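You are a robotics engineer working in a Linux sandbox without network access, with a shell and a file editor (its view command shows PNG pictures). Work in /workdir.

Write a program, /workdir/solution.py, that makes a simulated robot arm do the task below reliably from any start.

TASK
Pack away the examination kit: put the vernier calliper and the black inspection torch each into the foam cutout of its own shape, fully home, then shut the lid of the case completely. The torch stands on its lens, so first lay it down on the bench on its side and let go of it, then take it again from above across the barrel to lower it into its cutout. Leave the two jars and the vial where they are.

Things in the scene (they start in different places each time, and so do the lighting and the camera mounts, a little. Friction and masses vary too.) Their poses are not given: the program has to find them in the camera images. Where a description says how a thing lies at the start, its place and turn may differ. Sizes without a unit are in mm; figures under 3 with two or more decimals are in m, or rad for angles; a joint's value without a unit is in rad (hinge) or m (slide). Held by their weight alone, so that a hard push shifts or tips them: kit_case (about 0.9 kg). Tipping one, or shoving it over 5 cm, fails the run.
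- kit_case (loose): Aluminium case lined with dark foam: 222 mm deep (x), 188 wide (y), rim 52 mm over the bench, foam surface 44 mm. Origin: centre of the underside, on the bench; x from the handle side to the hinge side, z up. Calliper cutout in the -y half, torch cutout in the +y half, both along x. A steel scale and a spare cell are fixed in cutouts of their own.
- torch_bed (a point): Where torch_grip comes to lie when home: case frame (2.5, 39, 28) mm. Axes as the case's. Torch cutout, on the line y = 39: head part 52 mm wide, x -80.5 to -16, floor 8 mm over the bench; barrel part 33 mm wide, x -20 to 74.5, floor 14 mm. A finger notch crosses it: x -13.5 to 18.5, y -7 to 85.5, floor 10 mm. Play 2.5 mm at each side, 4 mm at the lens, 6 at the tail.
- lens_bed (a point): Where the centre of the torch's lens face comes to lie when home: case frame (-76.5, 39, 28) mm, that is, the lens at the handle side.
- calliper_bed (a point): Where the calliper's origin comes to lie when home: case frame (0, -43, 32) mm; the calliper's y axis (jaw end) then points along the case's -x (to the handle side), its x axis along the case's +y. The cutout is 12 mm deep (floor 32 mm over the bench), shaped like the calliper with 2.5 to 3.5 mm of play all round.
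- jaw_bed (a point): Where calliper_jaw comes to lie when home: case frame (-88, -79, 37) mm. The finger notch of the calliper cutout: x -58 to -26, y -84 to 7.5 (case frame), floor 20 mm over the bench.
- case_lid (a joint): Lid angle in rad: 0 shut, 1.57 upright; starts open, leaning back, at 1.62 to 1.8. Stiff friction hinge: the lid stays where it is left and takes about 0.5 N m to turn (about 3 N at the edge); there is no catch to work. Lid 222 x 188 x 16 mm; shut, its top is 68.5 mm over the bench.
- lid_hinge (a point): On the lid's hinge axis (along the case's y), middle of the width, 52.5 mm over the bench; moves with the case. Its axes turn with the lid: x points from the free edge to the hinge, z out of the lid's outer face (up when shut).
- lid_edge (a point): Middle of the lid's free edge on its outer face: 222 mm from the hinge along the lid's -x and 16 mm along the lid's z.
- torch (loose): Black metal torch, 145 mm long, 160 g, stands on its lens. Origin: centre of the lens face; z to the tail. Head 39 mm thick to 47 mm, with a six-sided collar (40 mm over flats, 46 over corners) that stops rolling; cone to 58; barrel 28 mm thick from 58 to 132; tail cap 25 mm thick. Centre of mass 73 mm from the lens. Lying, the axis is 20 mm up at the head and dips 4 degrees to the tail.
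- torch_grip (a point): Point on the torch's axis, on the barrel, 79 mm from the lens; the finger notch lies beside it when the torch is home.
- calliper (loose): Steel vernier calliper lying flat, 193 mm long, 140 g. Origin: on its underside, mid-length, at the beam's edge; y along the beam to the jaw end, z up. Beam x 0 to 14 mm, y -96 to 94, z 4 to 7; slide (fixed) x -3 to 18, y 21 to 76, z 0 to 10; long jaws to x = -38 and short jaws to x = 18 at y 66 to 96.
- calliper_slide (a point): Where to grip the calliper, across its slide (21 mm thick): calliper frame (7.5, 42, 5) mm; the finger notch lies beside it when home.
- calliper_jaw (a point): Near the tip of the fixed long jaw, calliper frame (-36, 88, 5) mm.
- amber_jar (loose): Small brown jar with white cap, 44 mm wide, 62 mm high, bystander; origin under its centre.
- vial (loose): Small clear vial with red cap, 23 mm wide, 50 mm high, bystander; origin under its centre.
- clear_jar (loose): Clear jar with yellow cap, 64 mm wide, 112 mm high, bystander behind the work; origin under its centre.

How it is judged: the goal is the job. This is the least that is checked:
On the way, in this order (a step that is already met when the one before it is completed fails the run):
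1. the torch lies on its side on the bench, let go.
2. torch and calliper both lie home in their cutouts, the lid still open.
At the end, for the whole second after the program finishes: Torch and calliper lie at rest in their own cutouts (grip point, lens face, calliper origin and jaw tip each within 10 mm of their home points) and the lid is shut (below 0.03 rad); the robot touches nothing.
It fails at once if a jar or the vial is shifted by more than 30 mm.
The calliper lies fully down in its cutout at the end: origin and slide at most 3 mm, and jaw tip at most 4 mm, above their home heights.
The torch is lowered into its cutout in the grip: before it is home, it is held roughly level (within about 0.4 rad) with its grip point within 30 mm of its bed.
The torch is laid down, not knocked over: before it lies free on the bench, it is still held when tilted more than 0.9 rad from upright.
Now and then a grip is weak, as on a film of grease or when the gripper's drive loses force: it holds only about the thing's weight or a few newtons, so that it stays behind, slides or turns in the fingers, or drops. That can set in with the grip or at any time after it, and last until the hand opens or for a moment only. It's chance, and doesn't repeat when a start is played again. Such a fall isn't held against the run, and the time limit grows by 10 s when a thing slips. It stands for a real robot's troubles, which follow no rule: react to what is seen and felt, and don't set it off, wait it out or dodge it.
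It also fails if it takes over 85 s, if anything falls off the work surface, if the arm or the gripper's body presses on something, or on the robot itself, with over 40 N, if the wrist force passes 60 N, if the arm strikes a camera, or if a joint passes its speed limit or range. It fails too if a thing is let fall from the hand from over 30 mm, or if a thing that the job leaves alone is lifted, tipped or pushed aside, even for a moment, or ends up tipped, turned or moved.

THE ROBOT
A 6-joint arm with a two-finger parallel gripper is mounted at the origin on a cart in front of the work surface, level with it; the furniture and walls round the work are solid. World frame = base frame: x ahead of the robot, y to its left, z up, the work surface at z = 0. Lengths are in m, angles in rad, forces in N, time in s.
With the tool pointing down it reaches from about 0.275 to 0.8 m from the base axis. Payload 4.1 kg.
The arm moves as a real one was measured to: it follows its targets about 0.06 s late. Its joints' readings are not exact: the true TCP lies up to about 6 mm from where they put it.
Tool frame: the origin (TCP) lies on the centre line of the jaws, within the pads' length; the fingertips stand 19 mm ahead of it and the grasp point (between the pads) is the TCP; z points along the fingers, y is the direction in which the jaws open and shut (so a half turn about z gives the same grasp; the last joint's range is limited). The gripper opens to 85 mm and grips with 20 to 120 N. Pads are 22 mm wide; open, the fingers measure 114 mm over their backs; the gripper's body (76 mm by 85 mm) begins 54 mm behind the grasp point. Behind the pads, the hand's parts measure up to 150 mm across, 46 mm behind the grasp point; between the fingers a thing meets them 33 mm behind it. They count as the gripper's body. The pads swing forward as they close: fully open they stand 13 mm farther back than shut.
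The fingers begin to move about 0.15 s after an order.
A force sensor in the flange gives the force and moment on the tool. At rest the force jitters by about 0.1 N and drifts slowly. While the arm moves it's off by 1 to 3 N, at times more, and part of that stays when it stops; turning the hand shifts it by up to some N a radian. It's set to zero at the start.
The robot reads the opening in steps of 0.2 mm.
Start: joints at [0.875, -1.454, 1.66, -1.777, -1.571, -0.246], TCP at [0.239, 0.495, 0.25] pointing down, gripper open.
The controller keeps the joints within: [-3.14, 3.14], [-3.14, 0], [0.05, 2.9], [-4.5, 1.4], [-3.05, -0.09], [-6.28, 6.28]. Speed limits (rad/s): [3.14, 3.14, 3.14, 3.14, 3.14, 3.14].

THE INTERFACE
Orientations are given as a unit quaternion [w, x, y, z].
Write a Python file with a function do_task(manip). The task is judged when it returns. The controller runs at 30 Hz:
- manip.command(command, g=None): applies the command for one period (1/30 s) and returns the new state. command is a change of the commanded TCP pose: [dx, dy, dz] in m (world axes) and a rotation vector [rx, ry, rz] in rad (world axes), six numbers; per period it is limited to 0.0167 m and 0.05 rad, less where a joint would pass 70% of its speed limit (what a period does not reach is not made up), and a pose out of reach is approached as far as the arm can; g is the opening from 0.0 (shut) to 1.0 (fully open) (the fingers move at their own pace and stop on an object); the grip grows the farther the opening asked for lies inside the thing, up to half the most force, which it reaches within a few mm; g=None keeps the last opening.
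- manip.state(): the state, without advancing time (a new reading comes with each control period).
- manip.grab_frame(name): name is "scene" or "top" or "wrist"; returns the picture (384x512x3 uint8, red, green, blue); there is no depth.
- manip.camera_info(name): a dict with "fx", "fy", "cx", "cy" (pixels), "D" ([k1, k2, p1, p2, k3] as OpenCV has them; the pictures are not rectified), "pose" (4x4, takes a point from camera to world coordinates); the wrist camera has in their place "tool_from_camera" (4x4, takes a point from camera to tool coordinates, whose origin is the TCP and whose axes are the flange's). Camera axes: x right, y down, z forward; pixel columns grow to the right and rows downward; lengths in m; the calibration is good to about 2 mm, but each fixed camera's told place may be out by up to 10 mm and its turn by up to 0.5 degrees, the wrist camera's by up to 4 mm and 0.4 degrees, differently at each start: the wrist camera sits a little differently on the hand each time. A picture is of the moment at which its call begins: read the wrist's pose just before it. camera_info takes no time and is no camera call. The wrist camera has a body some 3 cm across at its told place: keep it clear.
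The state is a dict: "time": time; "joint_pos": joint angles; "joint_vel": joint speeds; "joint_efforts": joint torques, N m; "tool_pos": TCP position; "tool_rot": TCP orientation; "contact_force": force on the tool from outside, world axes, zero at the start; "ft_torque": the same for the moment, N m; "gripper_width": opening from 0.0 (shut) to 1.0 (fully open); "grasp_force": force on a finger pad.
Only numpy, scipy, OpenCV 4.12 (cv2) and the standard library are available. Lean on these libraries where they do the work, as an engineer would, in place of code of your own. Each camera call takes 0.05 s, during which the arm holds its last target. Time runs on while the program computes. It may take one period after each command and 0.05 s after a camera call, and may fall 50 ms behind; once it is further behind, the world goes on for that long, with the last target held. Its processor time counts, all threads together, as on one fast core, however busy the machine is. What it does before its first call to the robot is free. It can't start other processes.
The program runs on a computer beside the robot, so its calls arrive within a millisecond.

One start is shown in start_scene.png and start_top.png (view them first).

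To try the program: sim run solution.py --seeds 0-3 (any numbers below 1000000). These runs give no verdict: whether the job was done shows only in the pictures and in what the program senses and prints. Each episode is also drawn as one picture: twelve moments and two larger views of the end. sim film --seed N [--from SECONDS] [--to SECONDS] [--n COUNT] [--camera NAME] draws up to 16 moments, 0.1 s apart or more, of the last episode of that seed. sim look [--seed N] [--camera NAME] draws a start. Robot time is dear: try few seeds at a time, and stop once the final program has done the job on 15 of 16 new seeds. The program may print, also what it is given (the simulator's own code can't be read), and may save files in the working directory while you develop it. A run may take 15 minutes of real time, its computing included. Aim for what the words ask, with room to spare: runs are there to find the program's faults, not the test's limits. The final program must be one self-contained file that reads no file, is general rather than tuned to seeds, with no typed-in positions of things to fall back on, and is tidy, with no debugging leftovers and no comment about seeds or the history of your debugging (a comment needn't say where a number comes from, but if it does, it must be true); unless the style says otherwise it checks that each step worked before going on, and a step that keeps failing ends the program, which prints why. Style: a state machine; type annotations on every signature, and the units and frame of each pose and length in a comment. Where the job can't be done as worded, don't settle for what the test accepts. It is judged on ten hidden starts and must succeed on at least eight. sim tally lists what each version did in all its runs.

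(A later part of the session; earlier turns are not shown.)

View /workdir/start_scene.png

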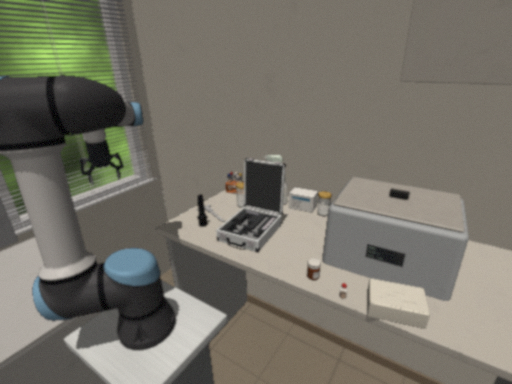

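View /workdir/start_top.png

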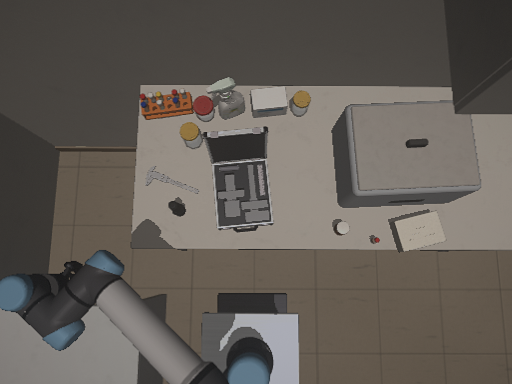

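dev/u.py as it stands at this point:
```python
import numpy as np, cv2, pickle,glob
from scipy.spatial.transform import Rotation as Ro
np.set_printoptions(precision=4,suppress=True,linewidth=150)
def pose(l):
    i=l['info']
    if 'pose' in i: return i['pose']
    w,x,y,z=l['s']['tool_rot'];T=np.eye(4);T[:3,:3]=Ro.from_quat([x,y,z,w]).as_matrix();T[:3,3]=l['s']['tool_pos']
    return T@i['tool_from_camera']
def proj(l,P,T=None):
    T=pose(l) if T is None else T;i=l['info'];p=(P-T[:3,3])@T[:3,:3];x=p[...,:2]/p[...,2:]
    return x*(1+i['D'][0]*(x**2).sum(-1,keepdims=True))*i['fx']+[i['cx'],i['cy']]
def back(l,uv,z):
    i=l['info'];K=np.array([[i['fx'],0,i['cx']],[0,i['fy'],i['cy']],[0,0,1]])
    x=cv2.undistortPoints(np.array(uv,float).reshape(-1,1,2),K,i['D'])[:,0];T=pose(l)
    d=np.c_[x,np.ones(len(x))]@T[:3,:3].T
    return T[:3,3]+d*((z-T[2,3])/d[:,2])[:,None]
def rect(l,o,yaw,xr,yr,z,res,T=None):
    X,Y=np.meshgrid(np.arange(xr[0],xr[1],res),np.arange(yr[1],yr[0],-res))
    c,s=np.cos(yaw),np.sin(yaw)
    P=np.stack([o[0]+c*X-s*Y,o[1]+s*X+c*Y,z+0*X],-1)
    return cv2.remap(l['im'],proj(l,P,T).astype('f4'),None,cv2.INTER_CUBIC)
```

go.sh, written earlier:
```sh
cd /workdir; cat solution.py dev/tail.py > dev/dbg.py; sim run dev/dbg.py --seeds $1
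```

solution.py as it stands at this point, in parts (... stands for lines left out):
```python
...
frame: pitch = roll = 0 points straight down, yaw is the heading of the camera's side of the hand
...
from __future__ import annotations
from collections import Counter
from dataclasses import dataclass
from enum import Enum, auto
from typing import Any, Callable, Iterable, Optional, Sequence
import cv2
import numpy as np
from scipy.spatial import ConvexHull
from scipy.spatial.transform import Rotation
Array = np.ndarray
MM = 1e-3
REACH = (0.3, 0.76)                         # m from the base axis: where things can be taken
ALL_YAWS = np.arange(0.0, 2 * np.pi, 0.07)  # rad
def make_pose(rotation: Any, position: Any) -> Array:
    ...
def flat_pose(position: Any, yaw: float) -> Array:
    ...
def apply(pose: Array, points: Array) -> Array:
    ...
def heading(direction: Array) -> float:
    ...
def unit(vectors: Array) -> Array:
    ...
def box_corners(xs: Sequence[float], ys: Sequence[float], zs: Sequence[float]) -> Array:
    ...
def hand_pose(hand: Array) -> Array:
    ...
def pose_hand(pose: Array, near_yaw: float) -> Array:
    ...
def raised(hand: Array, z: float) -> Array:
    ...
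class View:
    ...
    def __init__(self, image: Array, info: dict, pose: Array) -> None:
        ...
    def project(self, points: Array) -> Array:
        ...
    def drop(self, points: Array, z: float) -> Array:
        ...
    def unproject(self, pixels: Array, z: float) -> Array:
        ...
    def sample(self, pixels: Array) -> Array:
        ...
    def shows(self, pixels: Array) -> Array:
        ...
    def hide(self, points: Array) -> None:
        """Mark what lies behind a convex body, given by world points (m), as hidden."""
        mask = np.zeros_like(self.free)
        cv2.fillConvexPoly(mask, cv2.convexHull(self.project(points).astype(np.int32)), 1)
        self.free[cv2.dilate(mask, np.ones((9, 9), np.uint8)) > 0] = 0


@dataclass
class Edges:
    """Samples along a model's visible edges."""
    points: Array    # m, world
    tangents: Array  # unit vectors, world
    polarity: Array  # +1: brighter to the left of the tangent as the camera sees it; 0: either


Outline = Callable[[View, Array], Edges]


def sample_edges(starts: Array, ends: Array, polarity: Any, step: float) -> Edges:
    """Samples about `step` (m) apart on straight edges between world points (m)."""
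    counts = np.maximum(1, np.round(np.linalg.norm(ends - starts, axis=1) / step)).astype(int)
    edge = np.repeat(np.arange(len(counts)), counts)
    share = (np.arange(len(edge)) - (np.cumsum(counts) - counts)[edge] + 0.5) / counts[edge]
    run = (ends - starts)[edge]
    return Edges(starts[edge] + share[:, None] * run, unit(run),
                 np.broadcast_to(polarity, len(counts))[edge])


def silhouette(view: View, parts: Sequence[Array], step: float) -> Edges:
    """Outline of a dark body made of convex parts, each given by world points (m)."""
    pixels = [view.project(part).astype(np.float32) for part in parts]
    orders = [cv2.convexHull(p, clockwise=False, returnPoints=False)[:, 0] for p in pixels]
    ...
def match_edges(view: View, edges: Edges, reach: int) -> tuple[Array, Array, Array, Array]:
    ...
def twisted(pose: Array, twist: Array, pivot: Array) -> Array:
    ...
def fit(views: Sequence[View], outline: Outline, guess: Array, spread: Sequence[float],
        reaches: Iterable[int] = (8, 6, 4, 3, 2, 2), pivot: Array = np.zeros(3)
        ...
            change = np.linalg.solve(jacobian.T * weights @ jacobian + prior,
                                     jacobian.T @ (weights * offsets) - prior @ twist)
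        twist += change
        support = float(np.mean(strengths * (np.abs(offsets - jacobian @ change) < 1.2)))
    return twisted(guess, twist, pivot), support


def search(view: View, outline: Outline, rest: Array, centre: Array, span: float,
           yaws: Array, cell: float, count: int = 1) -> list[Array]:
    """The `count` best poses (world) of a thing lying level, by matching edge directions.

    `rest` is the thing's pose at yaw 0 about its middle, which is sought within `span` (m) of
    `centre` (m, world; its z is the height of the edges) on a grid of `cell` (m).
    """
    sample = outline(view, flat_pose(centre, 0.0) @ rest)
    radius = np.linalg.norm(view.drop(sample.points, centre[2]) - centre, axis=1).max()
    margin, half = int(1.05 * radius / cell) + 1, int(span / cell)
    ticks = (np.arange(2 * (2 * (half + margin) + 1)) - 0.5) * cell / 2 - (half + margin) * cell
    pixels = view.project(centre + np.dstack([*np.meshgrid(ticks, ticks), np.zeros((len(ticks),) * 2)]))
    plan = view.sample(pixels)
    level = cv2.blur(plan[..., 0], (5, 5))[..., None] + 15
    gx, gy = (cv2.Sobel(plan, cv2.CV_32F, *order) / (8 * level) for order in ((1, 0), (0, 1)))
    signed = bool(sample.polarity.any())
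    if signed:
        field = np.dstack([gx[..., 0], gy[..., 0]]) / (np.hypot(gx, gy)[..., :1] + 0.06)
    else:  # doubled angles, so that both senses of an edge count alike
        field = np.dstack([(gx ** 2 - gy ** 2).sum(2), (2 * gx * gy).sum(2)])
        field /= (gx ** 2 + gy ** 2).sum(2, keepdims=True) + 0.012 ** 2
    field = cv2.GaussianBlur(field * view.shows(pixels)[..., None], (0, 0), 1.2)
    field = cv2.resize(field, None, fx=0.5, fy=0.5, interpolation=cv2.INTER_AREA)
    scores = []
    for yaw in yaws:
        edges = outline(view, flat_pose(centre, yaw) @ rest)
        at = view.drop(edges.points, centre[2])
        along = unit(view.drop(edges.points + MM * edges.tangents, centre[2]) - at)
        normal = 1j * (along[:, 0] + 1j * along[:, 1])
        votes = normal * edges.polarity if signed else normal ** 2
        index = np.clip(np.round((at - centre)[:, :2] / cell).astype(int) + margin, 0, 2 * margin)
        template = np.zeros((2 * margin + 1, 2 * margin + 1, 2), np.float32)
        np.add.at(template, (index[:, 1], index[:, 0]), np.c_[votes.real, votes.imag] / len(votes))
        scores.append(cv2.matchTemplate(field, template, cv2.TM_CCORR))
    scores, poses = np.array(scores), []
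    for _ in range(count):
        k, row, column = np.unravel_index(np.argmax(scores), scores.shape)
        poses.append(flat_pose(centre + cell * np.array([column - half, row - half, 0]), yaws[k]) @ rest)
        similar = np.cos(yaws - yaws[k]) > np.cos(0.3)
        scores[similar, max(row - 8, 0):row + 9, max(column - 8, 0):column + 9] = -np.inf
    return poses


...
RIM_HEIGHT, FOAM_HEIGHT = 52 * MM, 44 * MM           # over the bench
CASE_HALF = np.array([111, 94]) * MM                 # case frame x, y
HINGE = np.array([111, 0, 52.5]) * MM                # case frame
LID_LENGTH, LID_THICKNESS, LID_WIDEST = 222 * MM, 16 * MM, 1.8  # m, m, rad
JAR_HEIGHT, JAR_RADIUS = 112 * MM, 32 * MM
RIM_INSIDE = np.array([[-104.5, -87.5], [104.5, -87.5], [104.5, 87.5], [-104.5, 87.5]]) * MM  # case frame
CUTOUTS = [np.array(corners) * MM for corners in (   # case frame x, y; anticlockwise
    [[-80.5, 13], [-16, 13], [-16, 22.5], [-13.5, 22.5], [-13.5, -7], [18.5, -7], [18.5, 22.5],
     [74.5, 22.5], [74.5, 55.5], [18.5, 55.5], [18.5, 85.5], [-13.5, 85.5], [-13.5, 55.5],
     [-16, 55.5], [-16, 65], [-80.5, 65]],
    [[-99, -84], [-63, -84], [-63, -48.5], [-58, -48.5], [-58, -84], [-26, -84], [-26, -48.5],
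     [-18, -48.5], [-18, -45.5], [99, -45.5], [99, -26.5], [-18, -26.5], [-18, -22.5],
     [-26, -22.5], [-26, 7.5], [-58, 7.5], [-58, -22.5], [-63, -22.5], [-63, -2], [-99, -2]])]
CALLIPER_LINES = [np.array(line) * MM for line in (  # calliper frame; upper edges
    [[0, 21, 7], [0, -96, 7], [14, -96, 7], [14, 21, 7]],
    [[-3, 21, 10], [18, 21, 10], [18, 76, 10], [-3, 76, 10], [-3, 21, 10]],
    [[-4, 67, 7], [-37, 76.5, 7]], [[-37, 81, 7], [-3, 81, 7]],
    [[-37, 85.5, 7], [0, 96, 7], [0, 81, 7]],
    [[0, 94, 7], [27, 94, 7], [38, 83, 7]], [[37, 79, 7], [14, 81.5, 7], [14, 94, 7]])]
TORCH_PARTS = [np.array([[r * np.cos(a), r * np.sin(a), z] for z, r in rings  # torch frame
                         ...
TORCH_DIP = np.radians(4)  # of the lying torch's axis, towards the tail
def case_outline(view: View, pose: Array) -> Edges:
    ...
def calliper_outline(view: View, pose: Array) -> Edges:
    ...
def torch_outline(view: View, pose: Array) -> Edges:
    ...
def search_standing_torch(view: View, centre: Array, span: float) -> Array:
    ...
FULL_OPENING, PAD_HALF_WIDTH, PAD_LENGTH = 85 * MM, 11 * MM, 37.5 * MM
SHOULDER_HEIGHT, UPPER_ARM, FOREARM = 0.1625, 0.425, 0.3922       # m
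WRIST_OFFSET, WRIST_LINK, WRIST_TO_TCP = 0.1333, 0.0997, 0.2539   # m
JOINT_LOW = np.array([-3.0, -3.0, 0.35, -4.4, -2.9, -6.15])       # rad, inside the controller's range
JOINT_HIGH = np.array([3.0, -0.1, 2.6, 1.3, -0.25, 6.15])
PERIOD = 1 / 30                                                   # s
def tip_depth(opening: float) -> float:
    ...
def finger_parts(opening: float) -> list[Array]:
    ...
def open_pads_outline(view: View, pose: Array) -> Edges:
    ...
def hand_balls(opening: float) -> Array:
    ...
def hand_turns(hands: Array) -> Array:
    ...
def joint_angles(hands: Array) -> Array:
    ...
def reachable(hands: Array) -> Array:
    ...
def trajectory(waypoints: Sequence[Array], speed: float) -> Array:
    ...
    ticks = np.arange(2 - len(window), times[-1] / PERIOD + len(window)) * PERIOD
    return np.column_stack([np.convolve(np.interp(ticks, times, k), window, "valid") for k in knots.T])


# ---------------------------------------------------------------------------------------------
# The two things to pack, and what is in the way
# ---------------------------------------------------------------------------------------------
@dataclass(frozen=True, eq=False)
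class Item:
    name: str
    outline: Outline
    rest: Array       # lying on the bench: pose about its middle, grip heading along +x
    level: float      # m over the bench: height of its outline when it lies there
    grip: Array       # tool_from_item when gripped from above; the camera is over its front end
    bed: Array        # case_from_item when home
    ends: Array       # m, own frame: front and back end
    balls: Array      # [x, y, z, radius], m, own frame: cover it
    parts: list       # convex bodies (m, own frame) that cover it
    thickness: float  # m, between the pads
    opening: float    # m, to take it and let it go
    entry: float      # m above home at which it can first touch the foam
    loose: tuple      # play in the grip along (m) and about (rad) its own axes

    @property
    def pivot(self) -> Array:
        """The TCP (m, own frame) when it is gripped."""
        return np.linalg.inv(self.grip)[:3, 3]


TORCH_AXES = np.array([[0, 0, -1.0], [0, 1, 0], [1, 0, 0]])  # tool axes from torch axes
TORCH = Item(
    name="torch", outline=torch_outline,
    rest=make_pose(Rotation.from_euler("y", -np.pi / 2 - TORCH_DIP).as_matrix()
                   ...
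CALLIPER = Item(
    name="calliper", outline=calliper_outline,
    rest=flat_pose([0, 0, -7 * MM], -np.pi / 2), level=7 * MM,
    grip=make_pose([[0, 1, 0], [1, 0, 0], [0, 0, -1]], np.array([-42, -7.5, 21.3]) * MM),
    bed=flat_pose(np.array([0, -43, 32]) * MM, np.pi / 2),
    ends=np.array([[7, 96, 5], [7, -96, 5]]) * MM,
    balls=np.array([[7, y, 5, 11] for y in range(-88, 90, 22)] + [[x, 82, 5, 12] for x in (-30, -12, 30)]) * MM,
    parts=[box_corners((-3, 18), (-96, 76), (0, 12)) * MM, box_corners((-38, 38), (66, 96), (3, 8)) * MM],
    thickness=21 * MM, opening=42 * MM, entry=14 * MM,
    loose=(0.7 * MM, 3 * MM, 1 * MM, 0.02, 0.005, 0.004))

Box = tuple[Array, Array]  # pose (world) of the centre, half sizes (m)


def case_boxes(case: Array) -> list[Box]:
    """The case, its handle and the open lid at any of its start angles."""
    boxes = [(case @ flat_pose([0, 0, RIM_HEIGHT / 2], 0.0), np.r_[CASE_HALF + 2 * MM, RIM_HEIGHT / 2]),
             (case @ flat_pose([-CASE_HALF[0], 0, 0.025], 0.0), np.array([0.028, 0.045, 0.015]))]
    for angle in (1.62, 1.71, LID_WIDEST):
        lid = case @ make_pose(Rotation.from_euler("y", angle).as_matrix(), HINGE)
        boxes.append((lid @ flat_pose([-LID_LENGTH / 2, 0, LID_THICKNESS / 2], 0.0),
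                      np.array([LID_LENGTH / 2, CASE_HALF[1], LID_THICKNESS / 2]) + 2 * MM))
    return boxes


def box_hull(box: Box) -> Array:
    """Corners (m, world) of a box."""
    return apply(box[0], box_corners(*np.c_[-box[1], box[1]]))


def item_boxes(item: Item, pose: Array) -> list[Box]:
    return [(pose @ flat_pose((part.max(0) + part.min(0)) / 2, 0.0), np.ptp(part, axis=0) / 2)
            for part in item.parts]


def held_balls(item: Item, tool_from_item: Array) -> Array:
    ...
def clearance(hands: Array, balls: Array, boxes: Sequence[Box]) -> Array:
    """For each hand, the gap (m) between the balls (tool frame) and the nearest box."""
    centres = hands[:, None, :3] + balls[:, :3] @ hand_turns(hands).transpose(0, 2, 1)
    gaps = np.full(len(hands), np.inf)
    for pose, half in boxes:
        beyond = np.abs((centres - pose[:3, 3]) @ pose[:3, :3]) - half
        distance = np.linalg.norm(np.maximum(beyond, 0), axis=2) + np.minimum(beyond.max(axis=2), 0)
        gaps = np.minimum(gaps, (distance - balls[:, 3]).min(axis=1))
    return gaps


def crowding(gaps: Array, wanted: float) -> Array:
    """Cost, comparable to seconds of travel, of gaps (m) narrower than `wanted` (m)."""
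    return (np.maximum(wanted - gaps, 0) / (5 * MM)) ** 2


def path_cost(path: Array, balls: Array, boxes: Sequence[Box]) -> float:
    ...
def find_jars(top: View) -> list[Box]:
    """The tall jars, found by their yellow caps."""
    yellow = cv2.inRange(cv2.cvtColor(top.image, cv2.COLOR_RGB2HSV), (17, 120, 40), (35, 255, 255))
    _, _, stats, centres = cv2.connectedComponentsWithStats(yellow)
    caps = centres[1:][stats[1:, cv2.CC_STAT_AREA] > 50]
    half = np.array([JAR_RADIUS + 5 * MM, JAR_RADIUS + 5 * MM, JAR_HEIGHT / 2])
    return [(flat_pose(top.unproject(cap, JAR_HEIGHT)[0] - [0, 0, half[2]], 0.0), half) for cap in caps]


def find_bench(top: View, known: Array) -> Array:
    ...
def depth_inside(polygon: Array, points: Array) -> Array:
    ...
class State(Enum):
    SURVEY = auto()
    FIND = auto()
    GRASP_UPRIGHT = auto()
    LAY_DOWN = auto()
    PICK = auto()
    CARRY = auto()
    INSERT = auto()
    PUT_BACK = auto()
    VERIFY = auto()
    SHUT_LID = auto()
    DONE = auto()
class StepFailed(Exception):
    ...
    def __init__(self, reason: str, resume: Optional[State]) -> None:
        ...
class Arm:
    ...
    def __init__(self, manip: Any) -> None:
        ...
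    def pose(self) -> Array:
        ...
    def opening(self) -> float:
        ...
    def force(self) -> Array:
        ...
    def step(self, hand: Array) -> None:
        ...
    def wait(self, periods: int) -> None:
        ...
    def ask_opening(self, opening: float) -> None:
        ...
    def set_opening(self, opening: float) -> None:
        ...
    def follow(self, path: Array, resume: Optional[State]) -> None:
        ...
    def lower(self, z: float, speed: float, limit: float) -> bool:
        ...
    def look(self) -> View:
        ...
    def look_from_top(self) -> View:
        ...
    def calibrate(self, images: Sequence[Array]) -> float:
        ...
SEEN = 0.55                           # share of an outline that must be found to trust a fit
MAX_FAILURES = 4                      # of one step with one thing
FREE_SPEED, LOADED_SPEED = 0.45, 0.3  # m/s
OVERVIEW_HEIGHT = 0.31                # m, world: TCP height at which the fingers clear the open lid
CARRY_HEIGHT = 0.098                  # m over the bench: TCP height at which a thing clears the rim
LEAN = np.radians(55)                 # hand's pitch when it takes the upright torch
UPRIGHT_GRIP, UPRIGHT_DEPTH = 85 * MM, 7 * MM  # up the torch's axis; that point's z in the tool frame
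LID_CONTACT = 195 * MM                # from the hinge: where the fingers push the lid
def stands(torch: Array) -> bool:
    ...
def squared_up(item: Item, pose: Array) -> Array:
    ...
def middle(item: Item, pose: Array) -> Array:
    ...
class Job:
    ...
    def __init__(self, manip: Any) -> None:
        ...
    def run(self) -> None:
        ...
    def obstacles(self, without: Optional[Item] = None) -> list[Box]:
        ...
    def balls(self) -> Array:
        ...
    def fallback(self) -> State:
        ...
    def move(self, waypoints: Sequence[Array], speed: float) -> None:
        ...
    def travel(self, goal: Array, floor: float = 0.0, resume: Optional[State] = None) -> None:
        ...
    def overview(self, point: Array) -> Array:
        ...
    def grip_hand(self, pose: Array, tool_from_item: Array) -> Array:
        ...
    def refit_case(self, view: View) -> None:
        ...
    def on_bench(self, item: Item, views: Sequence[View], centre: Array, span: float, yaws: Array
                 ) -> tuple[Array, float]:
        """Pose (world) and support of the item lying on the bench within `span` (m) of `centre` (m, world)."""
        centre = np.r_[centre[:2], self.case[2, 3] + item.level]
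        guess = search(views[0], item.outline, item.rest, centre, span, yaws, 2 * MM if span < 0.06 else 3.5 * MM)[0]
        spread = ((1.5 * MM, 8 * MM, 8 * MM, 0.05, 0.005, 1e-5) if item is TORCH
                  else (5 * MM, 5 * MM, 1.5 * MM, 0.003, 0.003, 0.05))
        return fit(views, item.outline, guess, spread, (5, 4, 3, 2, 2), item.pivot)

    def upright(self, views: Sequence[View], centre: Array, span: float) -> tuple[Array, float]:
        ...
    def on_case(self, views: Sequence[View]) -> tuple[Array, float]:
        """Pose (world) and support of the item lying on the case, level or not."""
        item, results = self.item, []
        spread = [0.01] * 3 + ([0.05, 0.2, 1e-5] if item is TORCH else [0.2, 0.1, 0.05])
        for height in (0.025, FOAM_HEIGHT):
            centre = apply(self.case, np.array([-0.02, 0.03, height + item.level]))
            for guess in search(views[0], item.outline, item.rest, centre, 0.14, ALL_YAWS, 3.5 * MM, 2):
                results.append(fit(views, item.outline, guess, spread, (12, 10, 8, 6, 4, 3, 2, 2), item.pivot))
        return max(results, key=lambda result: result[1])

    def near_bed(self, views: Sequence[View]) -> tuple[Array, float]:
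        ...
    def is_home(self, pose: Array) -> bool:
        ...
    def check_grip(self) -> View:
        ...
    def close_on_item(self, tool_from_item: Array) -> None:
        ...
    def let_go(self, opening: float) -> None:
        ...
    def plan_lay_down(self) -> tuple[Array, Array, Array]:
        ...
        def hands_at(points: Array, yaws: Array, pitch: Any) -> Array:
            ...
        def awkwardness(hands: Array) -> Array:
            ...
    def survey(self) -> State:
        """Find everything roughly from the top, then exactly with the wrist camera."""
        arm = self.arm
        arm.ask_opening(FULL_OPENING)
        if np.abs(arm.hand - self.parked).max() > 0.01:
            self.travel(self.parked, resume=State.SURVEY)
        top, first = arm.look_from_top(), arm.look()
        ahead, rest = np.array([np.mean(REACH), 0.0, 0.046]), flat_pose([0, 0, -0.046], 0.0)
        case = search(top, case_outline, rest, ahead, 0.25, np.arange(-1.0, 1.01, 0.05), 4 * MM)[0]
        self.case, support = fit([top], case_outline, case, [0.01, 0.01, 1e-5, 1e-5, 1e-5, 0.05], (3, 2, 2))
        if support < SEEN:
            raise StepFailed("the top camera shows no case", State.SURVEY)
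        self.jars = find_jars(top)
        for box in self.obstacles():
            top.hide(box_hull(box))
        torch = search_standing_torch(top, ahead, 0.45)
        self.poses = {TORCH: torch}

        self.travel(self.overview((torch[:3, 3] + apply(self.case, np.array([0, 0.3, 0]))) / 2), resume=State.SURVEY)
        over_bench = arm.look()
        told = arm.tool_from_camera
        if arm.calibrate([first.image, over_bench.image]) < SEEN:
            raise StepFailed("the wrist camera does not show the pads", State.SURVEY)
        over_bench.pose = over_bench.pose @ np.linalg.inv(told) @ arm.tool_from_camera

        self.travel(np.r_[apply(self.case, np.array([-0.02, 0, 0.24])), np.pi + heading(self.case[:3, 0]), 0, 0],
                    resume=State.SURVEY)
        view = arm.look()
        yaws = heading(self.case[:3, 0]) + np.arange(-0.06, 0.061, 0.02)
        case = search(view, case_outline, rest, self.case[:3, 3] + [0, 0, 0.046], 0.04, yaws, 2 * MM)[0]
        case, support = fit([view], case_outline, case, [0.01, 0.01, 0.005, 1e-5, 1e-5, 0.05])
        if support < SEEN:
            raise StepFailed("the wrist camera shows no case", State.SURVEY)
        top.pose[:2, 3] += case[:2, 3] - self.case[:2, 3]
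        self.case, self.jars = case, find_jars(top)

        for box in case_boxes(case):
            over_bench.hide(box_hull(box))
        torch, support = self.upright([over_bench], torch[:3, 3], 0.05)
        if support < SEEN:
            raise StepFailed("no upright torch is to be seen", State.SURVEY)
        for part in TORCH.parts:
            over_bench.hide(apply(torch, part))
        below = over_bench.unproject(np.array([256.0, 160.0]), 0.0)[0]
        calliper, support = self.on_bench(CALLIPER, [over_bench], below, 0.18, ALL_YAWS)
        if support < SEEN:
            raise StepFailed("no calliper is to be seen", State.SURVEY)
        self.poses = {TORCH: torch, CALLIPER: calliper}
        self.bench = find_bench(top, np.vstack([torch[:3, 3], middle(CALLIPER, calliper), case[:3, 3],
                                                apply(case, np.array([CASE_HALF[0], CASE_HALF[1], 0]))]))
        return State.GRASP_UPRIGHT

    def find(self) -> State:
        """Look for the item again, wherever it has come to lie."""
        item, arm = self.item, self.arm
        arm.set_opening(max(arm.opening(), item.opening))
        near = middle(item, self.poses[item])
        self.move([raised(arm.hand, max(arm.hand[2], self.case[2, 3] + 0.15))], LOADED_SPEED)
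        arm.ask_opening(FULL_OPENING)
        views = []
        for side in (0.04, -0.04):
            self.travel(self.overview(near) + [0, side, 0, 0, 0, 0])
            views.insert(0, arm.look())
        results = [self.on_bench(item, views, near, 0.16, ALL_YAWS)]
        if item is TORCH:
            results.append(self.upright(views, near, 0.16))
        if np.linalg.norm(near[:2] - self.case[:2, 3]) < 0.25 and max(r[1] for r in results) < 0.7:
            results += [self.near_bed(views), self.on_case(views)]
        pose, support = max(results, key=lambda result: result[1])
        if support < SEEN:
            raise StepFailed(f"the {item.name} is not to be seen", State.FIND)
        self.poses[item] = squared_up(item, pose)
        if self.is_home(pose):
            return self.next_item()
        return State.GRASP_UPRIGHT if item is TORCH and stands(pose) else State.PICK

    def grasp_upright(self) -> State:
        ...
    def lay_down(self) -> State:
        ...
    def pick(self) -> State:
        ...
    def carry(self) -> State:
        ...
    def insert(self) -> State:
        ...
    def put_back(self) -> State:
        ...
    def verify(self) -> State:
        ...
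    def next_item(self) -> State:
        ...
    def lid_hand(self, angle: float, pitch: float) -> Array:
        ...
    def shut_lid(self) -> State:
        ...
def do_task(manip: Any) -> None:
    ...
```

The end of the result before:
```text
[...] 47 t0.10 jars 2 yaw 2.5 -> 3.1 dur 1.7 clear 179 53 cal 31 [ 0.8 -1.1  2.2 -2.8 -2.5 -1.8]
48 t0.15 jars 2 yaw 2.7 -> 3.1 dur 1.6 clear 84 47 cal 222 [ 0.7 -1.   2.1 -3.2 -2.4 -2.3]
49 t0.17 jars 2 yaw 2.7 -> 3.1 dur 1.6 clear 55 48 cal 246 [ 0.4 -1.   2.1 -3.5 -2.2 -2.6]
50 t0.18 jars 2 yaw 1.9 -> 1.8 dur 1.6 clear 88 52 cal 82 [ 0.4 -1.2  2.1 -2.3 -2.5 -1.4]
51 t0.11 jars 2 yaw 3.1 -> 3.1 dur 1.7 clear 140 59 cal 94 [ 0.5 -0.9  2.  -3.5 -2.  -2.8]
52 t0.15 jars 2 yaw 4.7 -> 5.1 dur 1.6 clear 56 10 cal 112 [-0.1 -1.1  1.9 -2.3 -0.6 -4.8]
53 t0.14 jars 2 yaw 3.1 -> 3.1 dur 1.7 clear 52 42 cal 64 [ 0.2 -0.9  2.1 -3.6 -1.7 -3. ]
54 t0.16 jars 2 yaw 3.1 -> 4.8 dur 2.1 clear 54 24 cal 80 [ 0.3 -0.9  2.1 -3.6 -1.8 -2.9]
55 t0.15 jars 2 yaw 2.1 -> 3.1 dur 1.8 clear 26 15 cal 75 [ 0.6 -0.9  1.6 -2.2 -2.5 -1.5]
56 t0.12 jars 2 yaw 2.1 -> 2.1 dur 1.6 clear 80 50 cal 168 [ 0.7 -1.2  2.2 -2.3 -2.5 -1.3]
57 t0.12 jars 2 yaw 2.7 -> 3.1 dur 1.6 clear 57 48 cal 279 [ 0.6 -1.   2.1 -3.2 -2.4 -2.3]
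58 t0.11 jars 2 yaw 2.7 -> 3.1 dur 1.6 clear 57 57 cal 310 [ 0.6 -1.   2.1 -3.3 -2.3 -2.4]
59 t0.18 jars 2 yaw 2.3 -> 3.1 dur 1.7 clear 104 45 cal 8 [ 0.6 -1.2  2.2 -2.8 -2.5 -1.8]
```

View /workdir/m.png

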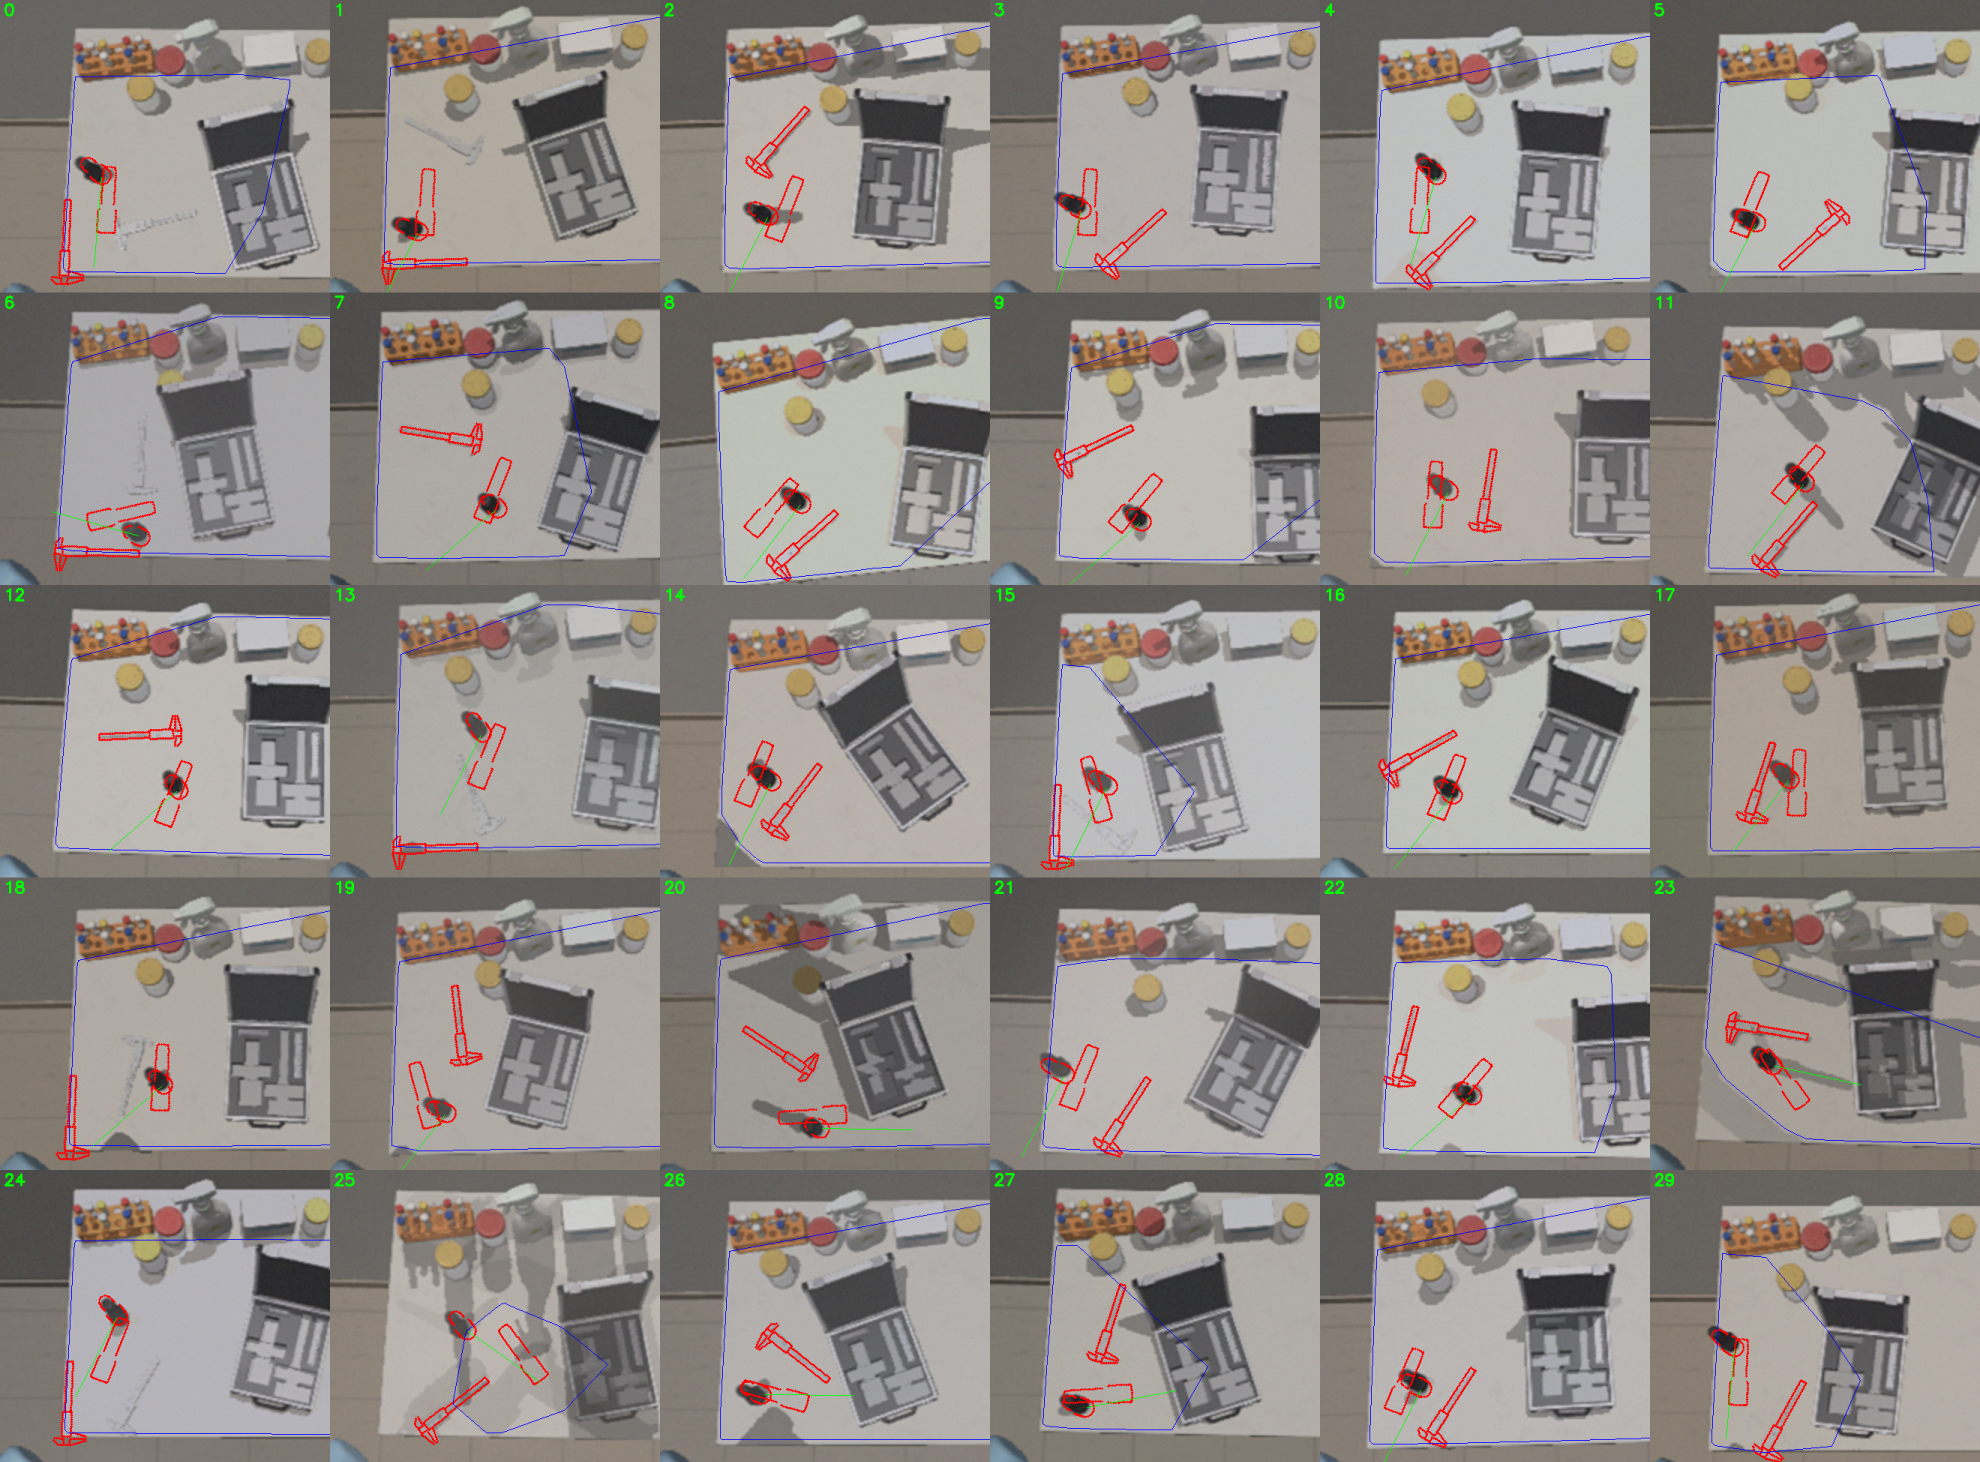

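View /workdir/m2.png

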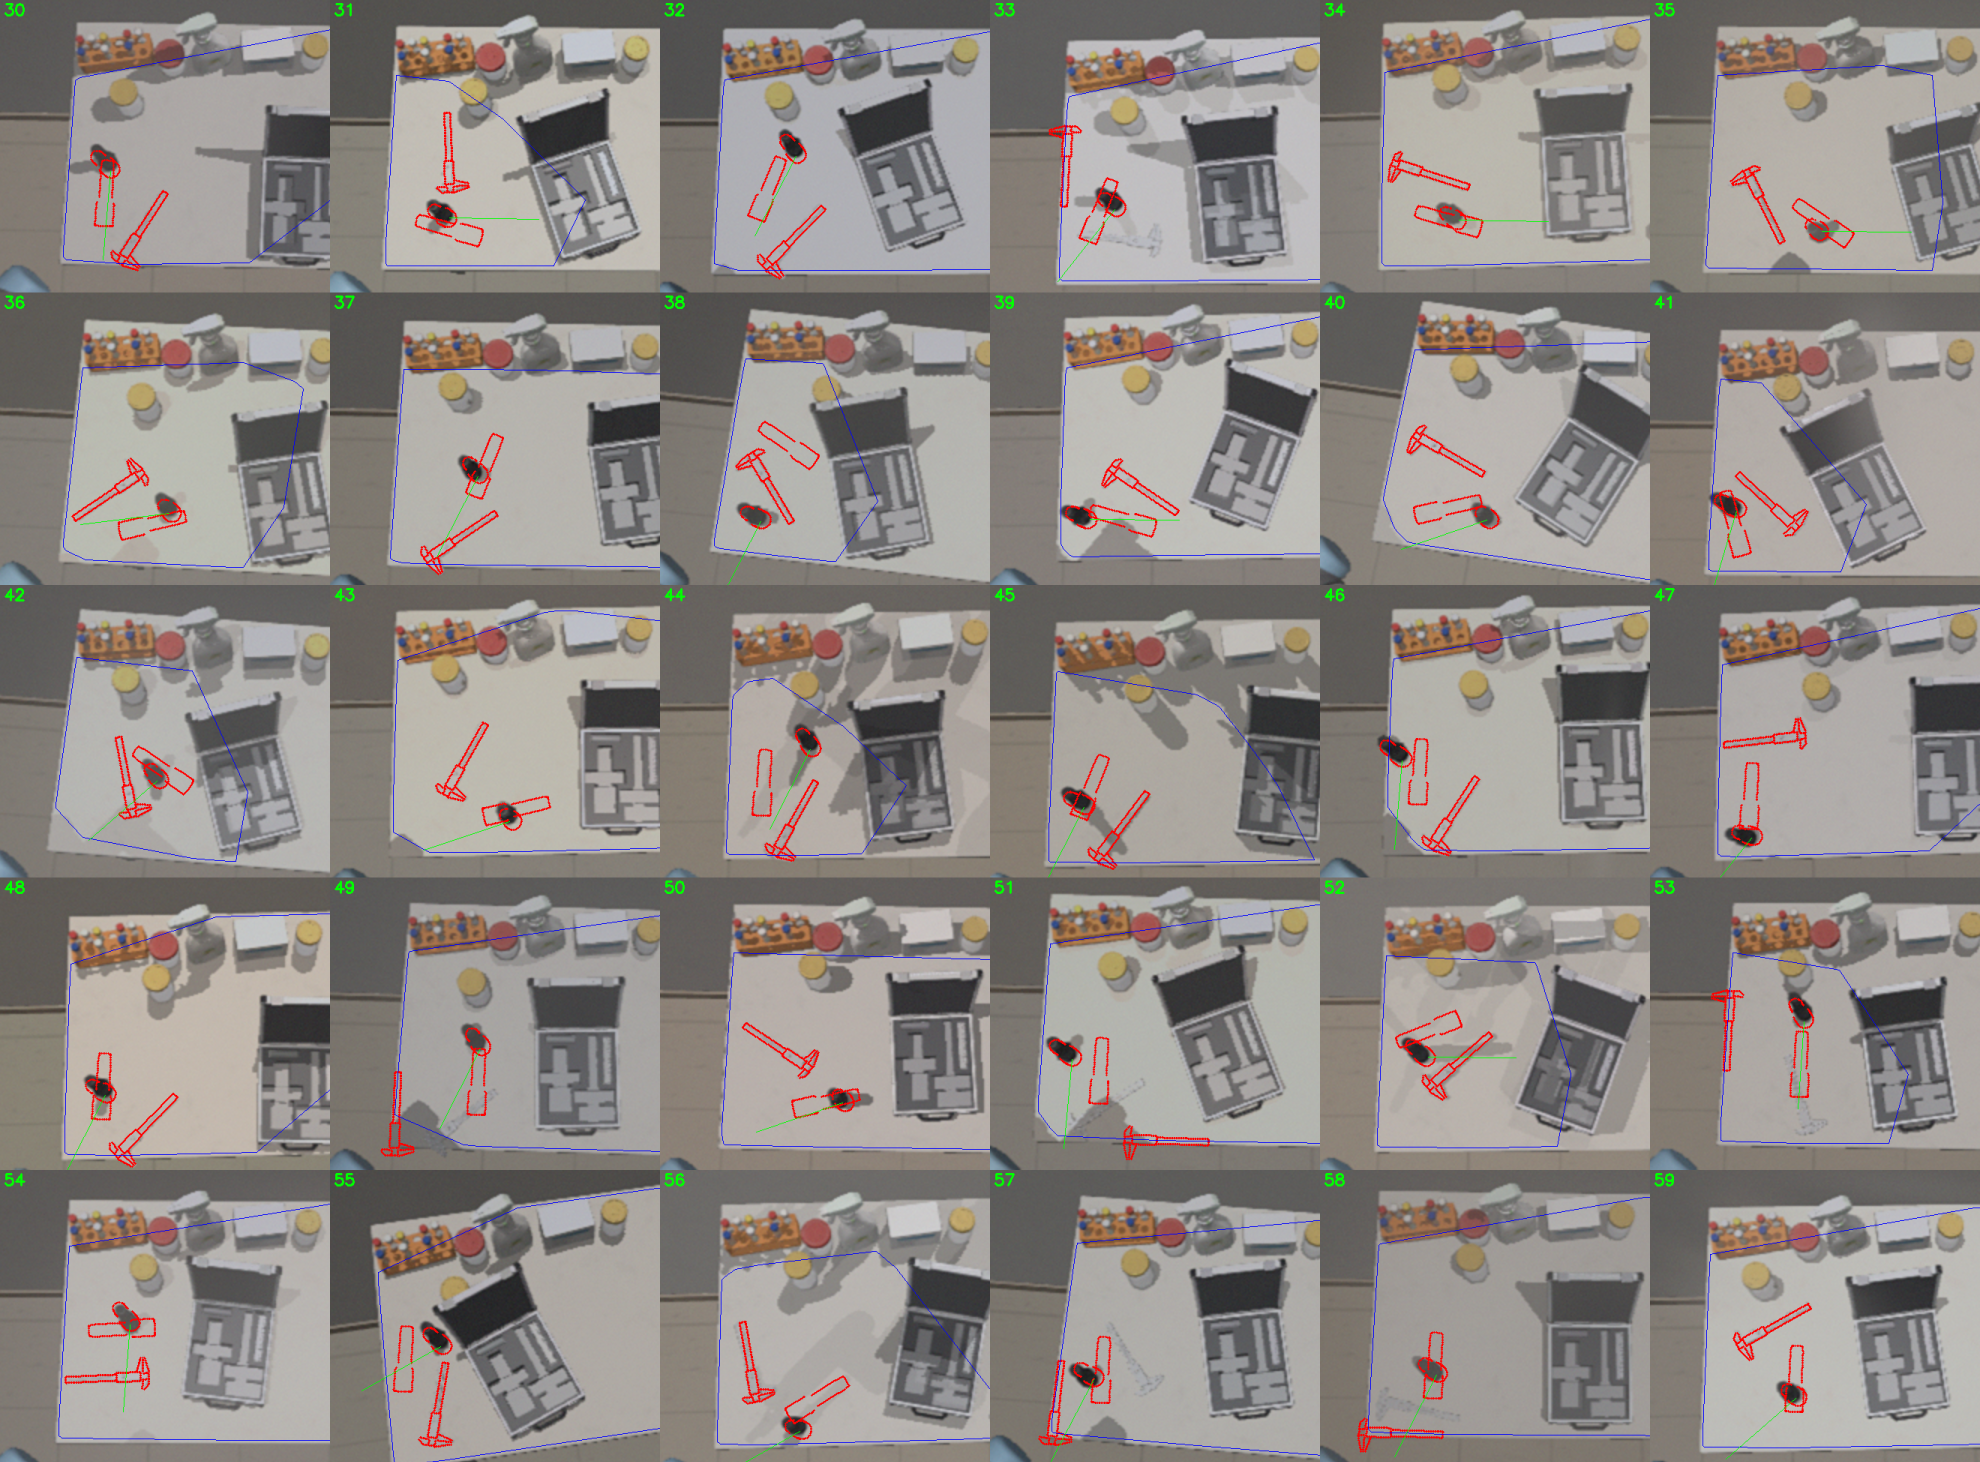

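```bash
cd /workdir; python3 - <<'E'
s=open('solution.py').read()
def rep(a,b):
    global s
    assert s.count(a)==1,(s.count(a),a); s=s.replace(a,b)
rep('''Box = tuple[Array, Array]  # pose (world) of the centre, half sizes (m)
''','''
@dataclass
class Box:
    pose: Array           # of its centre, world
    half: Array           # m: half its size along its own axes
    rounded: bool = False # if so, it is the cylinder about z that fills the box

    def corners(self) -> Array:
        """m, world."""
        return apply(self.pose, box_corners(*np.c_[-self.half, self.half]))

    def distance(self, points: Array) -> Array:
        """Distance (m, negative inside) of world points (m)."""
        local = np.abs((points - self.pose[:3, 3]) @ self.pose[:3, :3])
        if self.rounded:
            local[..., 0], local[..., 1] = np.hypot(local[..., 0], local[..., 1]), 0.0
        beyond = local - self.half
        return np.linalg.norm(np.maximum(beyond, 0), axis=-1) + np.minimum(beyond.max(axis=-1), 0)
''')
rep('''    boxes = [(case @ flat''','''    boxes = [Box(case @ flat''')
rep('''             (case @ flat_pose([-CASE''','''             Box(case @ flat_pose([-CASE''')
rep('''boxes.append((lid @ flat_pose([-LID_LENGTH / 2, 0, LID_THICKNESS / 2], 0.0),
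                      np''','''boxes.append(Box(lid @ flat_pose([-LID_LENGTH / 2, 0, LID_THICKNESS / 2], 0.0),
                         np''')
a=s.index("def box_hull");b=s.index("def item_boxes");s=s[:a]+s[b:]
rep("return [(pose @ flat_pose((part","return [Box(pose @ flat_pose((part")
a=s.index("    gaps = np.full(len(hands), np.inf)");b=s.index("def crowding")
s=s[:a]+"    return np.min([box.distance(centres) - balls[:, 3] for box in boxes], axis=(0, 2))\n\n\n"+s[b:]
rep("return [(flat_pose(top.unproject(cap, JAR_HEIGHT)[0] - [0, 0, half[2]], 0.0), half) for","return [Box(flat_pose(top.unproject(cap, JAR_HEIGHT)[0] - [0, 0, half[2]], 0.0), half, True) for")
rep("(17, 120, 40), (35, 255, 255)","(17, 90, 40), (35, 255, 255)")
s=s.replace("box_hull(box)","box.corners()")
rep('''        guess = search(views[0], item.outline, item.rest, centre, span, yaws, 2 * MM if span < 0.06 else 3.5 * MM)[0]
''','''        cell, count = (2 * MM, 2) if span < 0.06 else (3.5 * MM, 5)
''')
rep('''        return fit(views, item.outline, guess, spread, (5, 4, 3, 2, 2), item.pivot)''',
'''        return best(fit(views, item.outline, guess, spread, (5, 4, 3, 2, 2), item.pivot)
                    for guess in search(views[0], item.outline, item.rest, centre, span, yaws, cell, count))''')
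rep("return max(results, key=lambda result: result[1])","return best(results)")
rep("max(results, key=lambda result: result[1])","best(results)")
rep('''def search(view''','''def best(fits: Iterable[tuple[Array, float]]) -> tuple[Array, float]:
    """The fit with the most support."""
    return max(fits, key=lambda result: result[1])


def search(view''')
open('solution.py','w').write(s)
E
sed -i 's/box_hull(b)/b.corners()/' dev/t3.py
cat > dev/a5.py <<'E'
from u import *
L=pickle.load(open(sorted(glob.glob('data/s1_*'))[0],'rb'))[0]
cv2.imwrite('m.png',np.hstack([L[0]['im'],L[2]['im']])[...,::-1])
for z in (-.1,-.05,0,.05,.1): print(z,back(L[0],[[165,295]],z),back(L[2],[[230,218]],z))
E
python3 dev/a5.py; sh dev/go.sh 4
```

```text
-0.1 [[ 0.2185  0.3021 -0.1   ]] [[ 0.1646  0.4161 -0.1   ]]
-0.05 [[ 0.221   0.2917 -0.05  ]] [[ 0.1769  0.4314 -0.05  ]]
0 [[0.2236 0.2812 0.    ]] [[0.1892 0.4467 0.    ]]
0.05 [[0.2261 0.2708 0.05  ]] [[0.2016 0.462  0.05  ]]
0.1 [[0.2287 0.2604 0.1   ]] [[0.2139 0.4772 0.1   ]]
seed 4: ran (40.03 s, 0.47 s of it while the program computed)
  peaks (forces smoothed over 0.04 s; joint_speed as a share of its limit): {'wrist_N': 22.56, 'joint_speed': 0.59}
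  printed:
    tag 23602
    [0.0] survey
       fit case_out s=0.95 p=[526.8  -5.5  -0. ] d=[ 0.5  2.6 -0. ] [-0.     0.    -0.016]
       fit open_pad s=0.91 p=[0.6 0.3 3.5] d=[0.6 0.3 3.5] [ 0.     0.    -0.002]
       fit case_out s=0.88 p=[ 5.353e+02 -4.600e+00 -1.000e-01] d=[ 0.4  0.9 -0.1] [0.    0.    0.004]
       fit torch_ou s=0.88 p=[ 6.224e+02  2.763e+02 -2.000e-01] d=[12.4  1.3 -0. ] [-0. -0. -0.]
       fit calliper s=0.33 p=[ 5.576e+02  4.078e+02 -2.000e-01] d=[-0.5 -2.9 -0.1] [-0.   -0.   -0.01]
       fit calliper s=0.80 p=[440.7 242.6  -0. ] d=[-0.7  0.4  0.1] [-0.     0.     0.015]
       fit calliper s=0.26 p=[ 6.504e+02  4.262e+02 -2.000e-01] d=[ 1.   2.1 -0.1] [ 0.    -0.     0.012]
       fit calliper s=0.42 p=[ 4.802e+02  2.212e+02 -1.000e-01] d=[0.2 0.6 0. ] [-0.    -0.    -0.004]
       fit calliper s=0.30 p=[ 6.523e+02  4.622e+02 -2.000e-01] d=[-0.8  1.2 -0.1] [ 0.    -0.     0.004]
    [3.4] grasp_upright
       fit torch_ou s=0.69 p=[6.234e+02 2.763e+02 2.000e-01] d=[1.  0.  0.4] [-0.  0. -0.]
    [6.4] lay_down
       lower to 33.9: False at 33.9
       lower to 20.9: True at 28.6
    [10.7] pick
       fit torch_ou s=0.90 p=[496.5 306.9  22. ] d=[-0.2  0.3 -0.2] [-0.009  0.    -0.   ]
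       fit torch_ou s=0.51 p=[512.3 300.9  21.8] d=[ 0.2 -0.5 -2.3] [-0.009 -0.     0.   ]
       lower to 24.0: False at 24.0
       fit torch_ou s=0.81 p=[496.1 306.7  47.6] d=[-0.6 -0.3 -0.3] [-0.001 -0.004 -0.   ]
    [13.8] carry
    [15.2] insert
       fit torch_ou s=0.67 p=[463.1  40.8  90.8] d=[ 0.4 -0.2  0. ] [-0.    -0.006 -0.   ]
       fit case_out s=0.87 p=[ 5.36e+02 -5.30e+00  5.00e-01] d=[ 0.8 -0.7  0.6] [-0.  0. -0.]
       lower to 38.0: False at 38.0
       lower to 32.0: True at 34.8
    [19.1] verify
       fit case_out s=0.90 p=[ 5.359e+02 -5.200e+00  3.000e-01] d=[-0.1  0.1 -0.2] [ 0.    -0.    -0.001]
       fit torch_ou s=0.82 p=[463.3  40.7  26.6] d=[ 1.7 -0.  -0.6] [ 0.001 -0.     0.   ]
    [19.9] pick
       fit calliper s=0.77 p=[440.5 243.2   0.5] d=[ 0.4 -0.6  0.2] [-0.     0.     0.002]
       fit calliper s=0.39 p=[4.232e+02 2.609e+02 4.000e-01] d=[-0.7  0.   0.1] [-0.     0.     0.001]
       lower to 21.8: False at 21.8
       fit calliper s=0.85 p=[439.9 243.4  25.2] d=[-0.2  0.5 -0.2] [ 0.003 -0.     0.   ]
    [23.3] carry
    [25.0] insert
       fit calliper s=0.81 p=[531.9 -48.4  76.6] d=[-0.1 -0.1 -0.1] [-0.001  0.     0.   ]
       fit case_out s=0.78 p=[ 5.352e+02 -4.300e+00 -1.000e-01] d=[-0.8  0.9 -0.4] [-0.    -0.     0.001]
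       lower to 56.5: False at 56.5
       lower to 50.5: True at 54.4
    [27.3] verify
       fit case_out s=0.81 p=[ 5.351e+02 -4.300e+00 -1.000e-01] d=[-0.1  0.  -0. ] [-0. -0.  0.]
       fit calliper s=0.83 p=[530.9 -46.1  31.9] d=[0.9 0.3 0. ] [ 0.002 -0.003  0.01 ]
    [28.0] shut_lid
    31.8 s, SHUT_LID: the hand ran into something
    [31.8] shut_lid
       lower to 83.4: True at 88.3
    Kit packed and lid shut after 38.7 s
seed 4 drawn, picture: /workdir/pics/film_7_4.png
1 run
```

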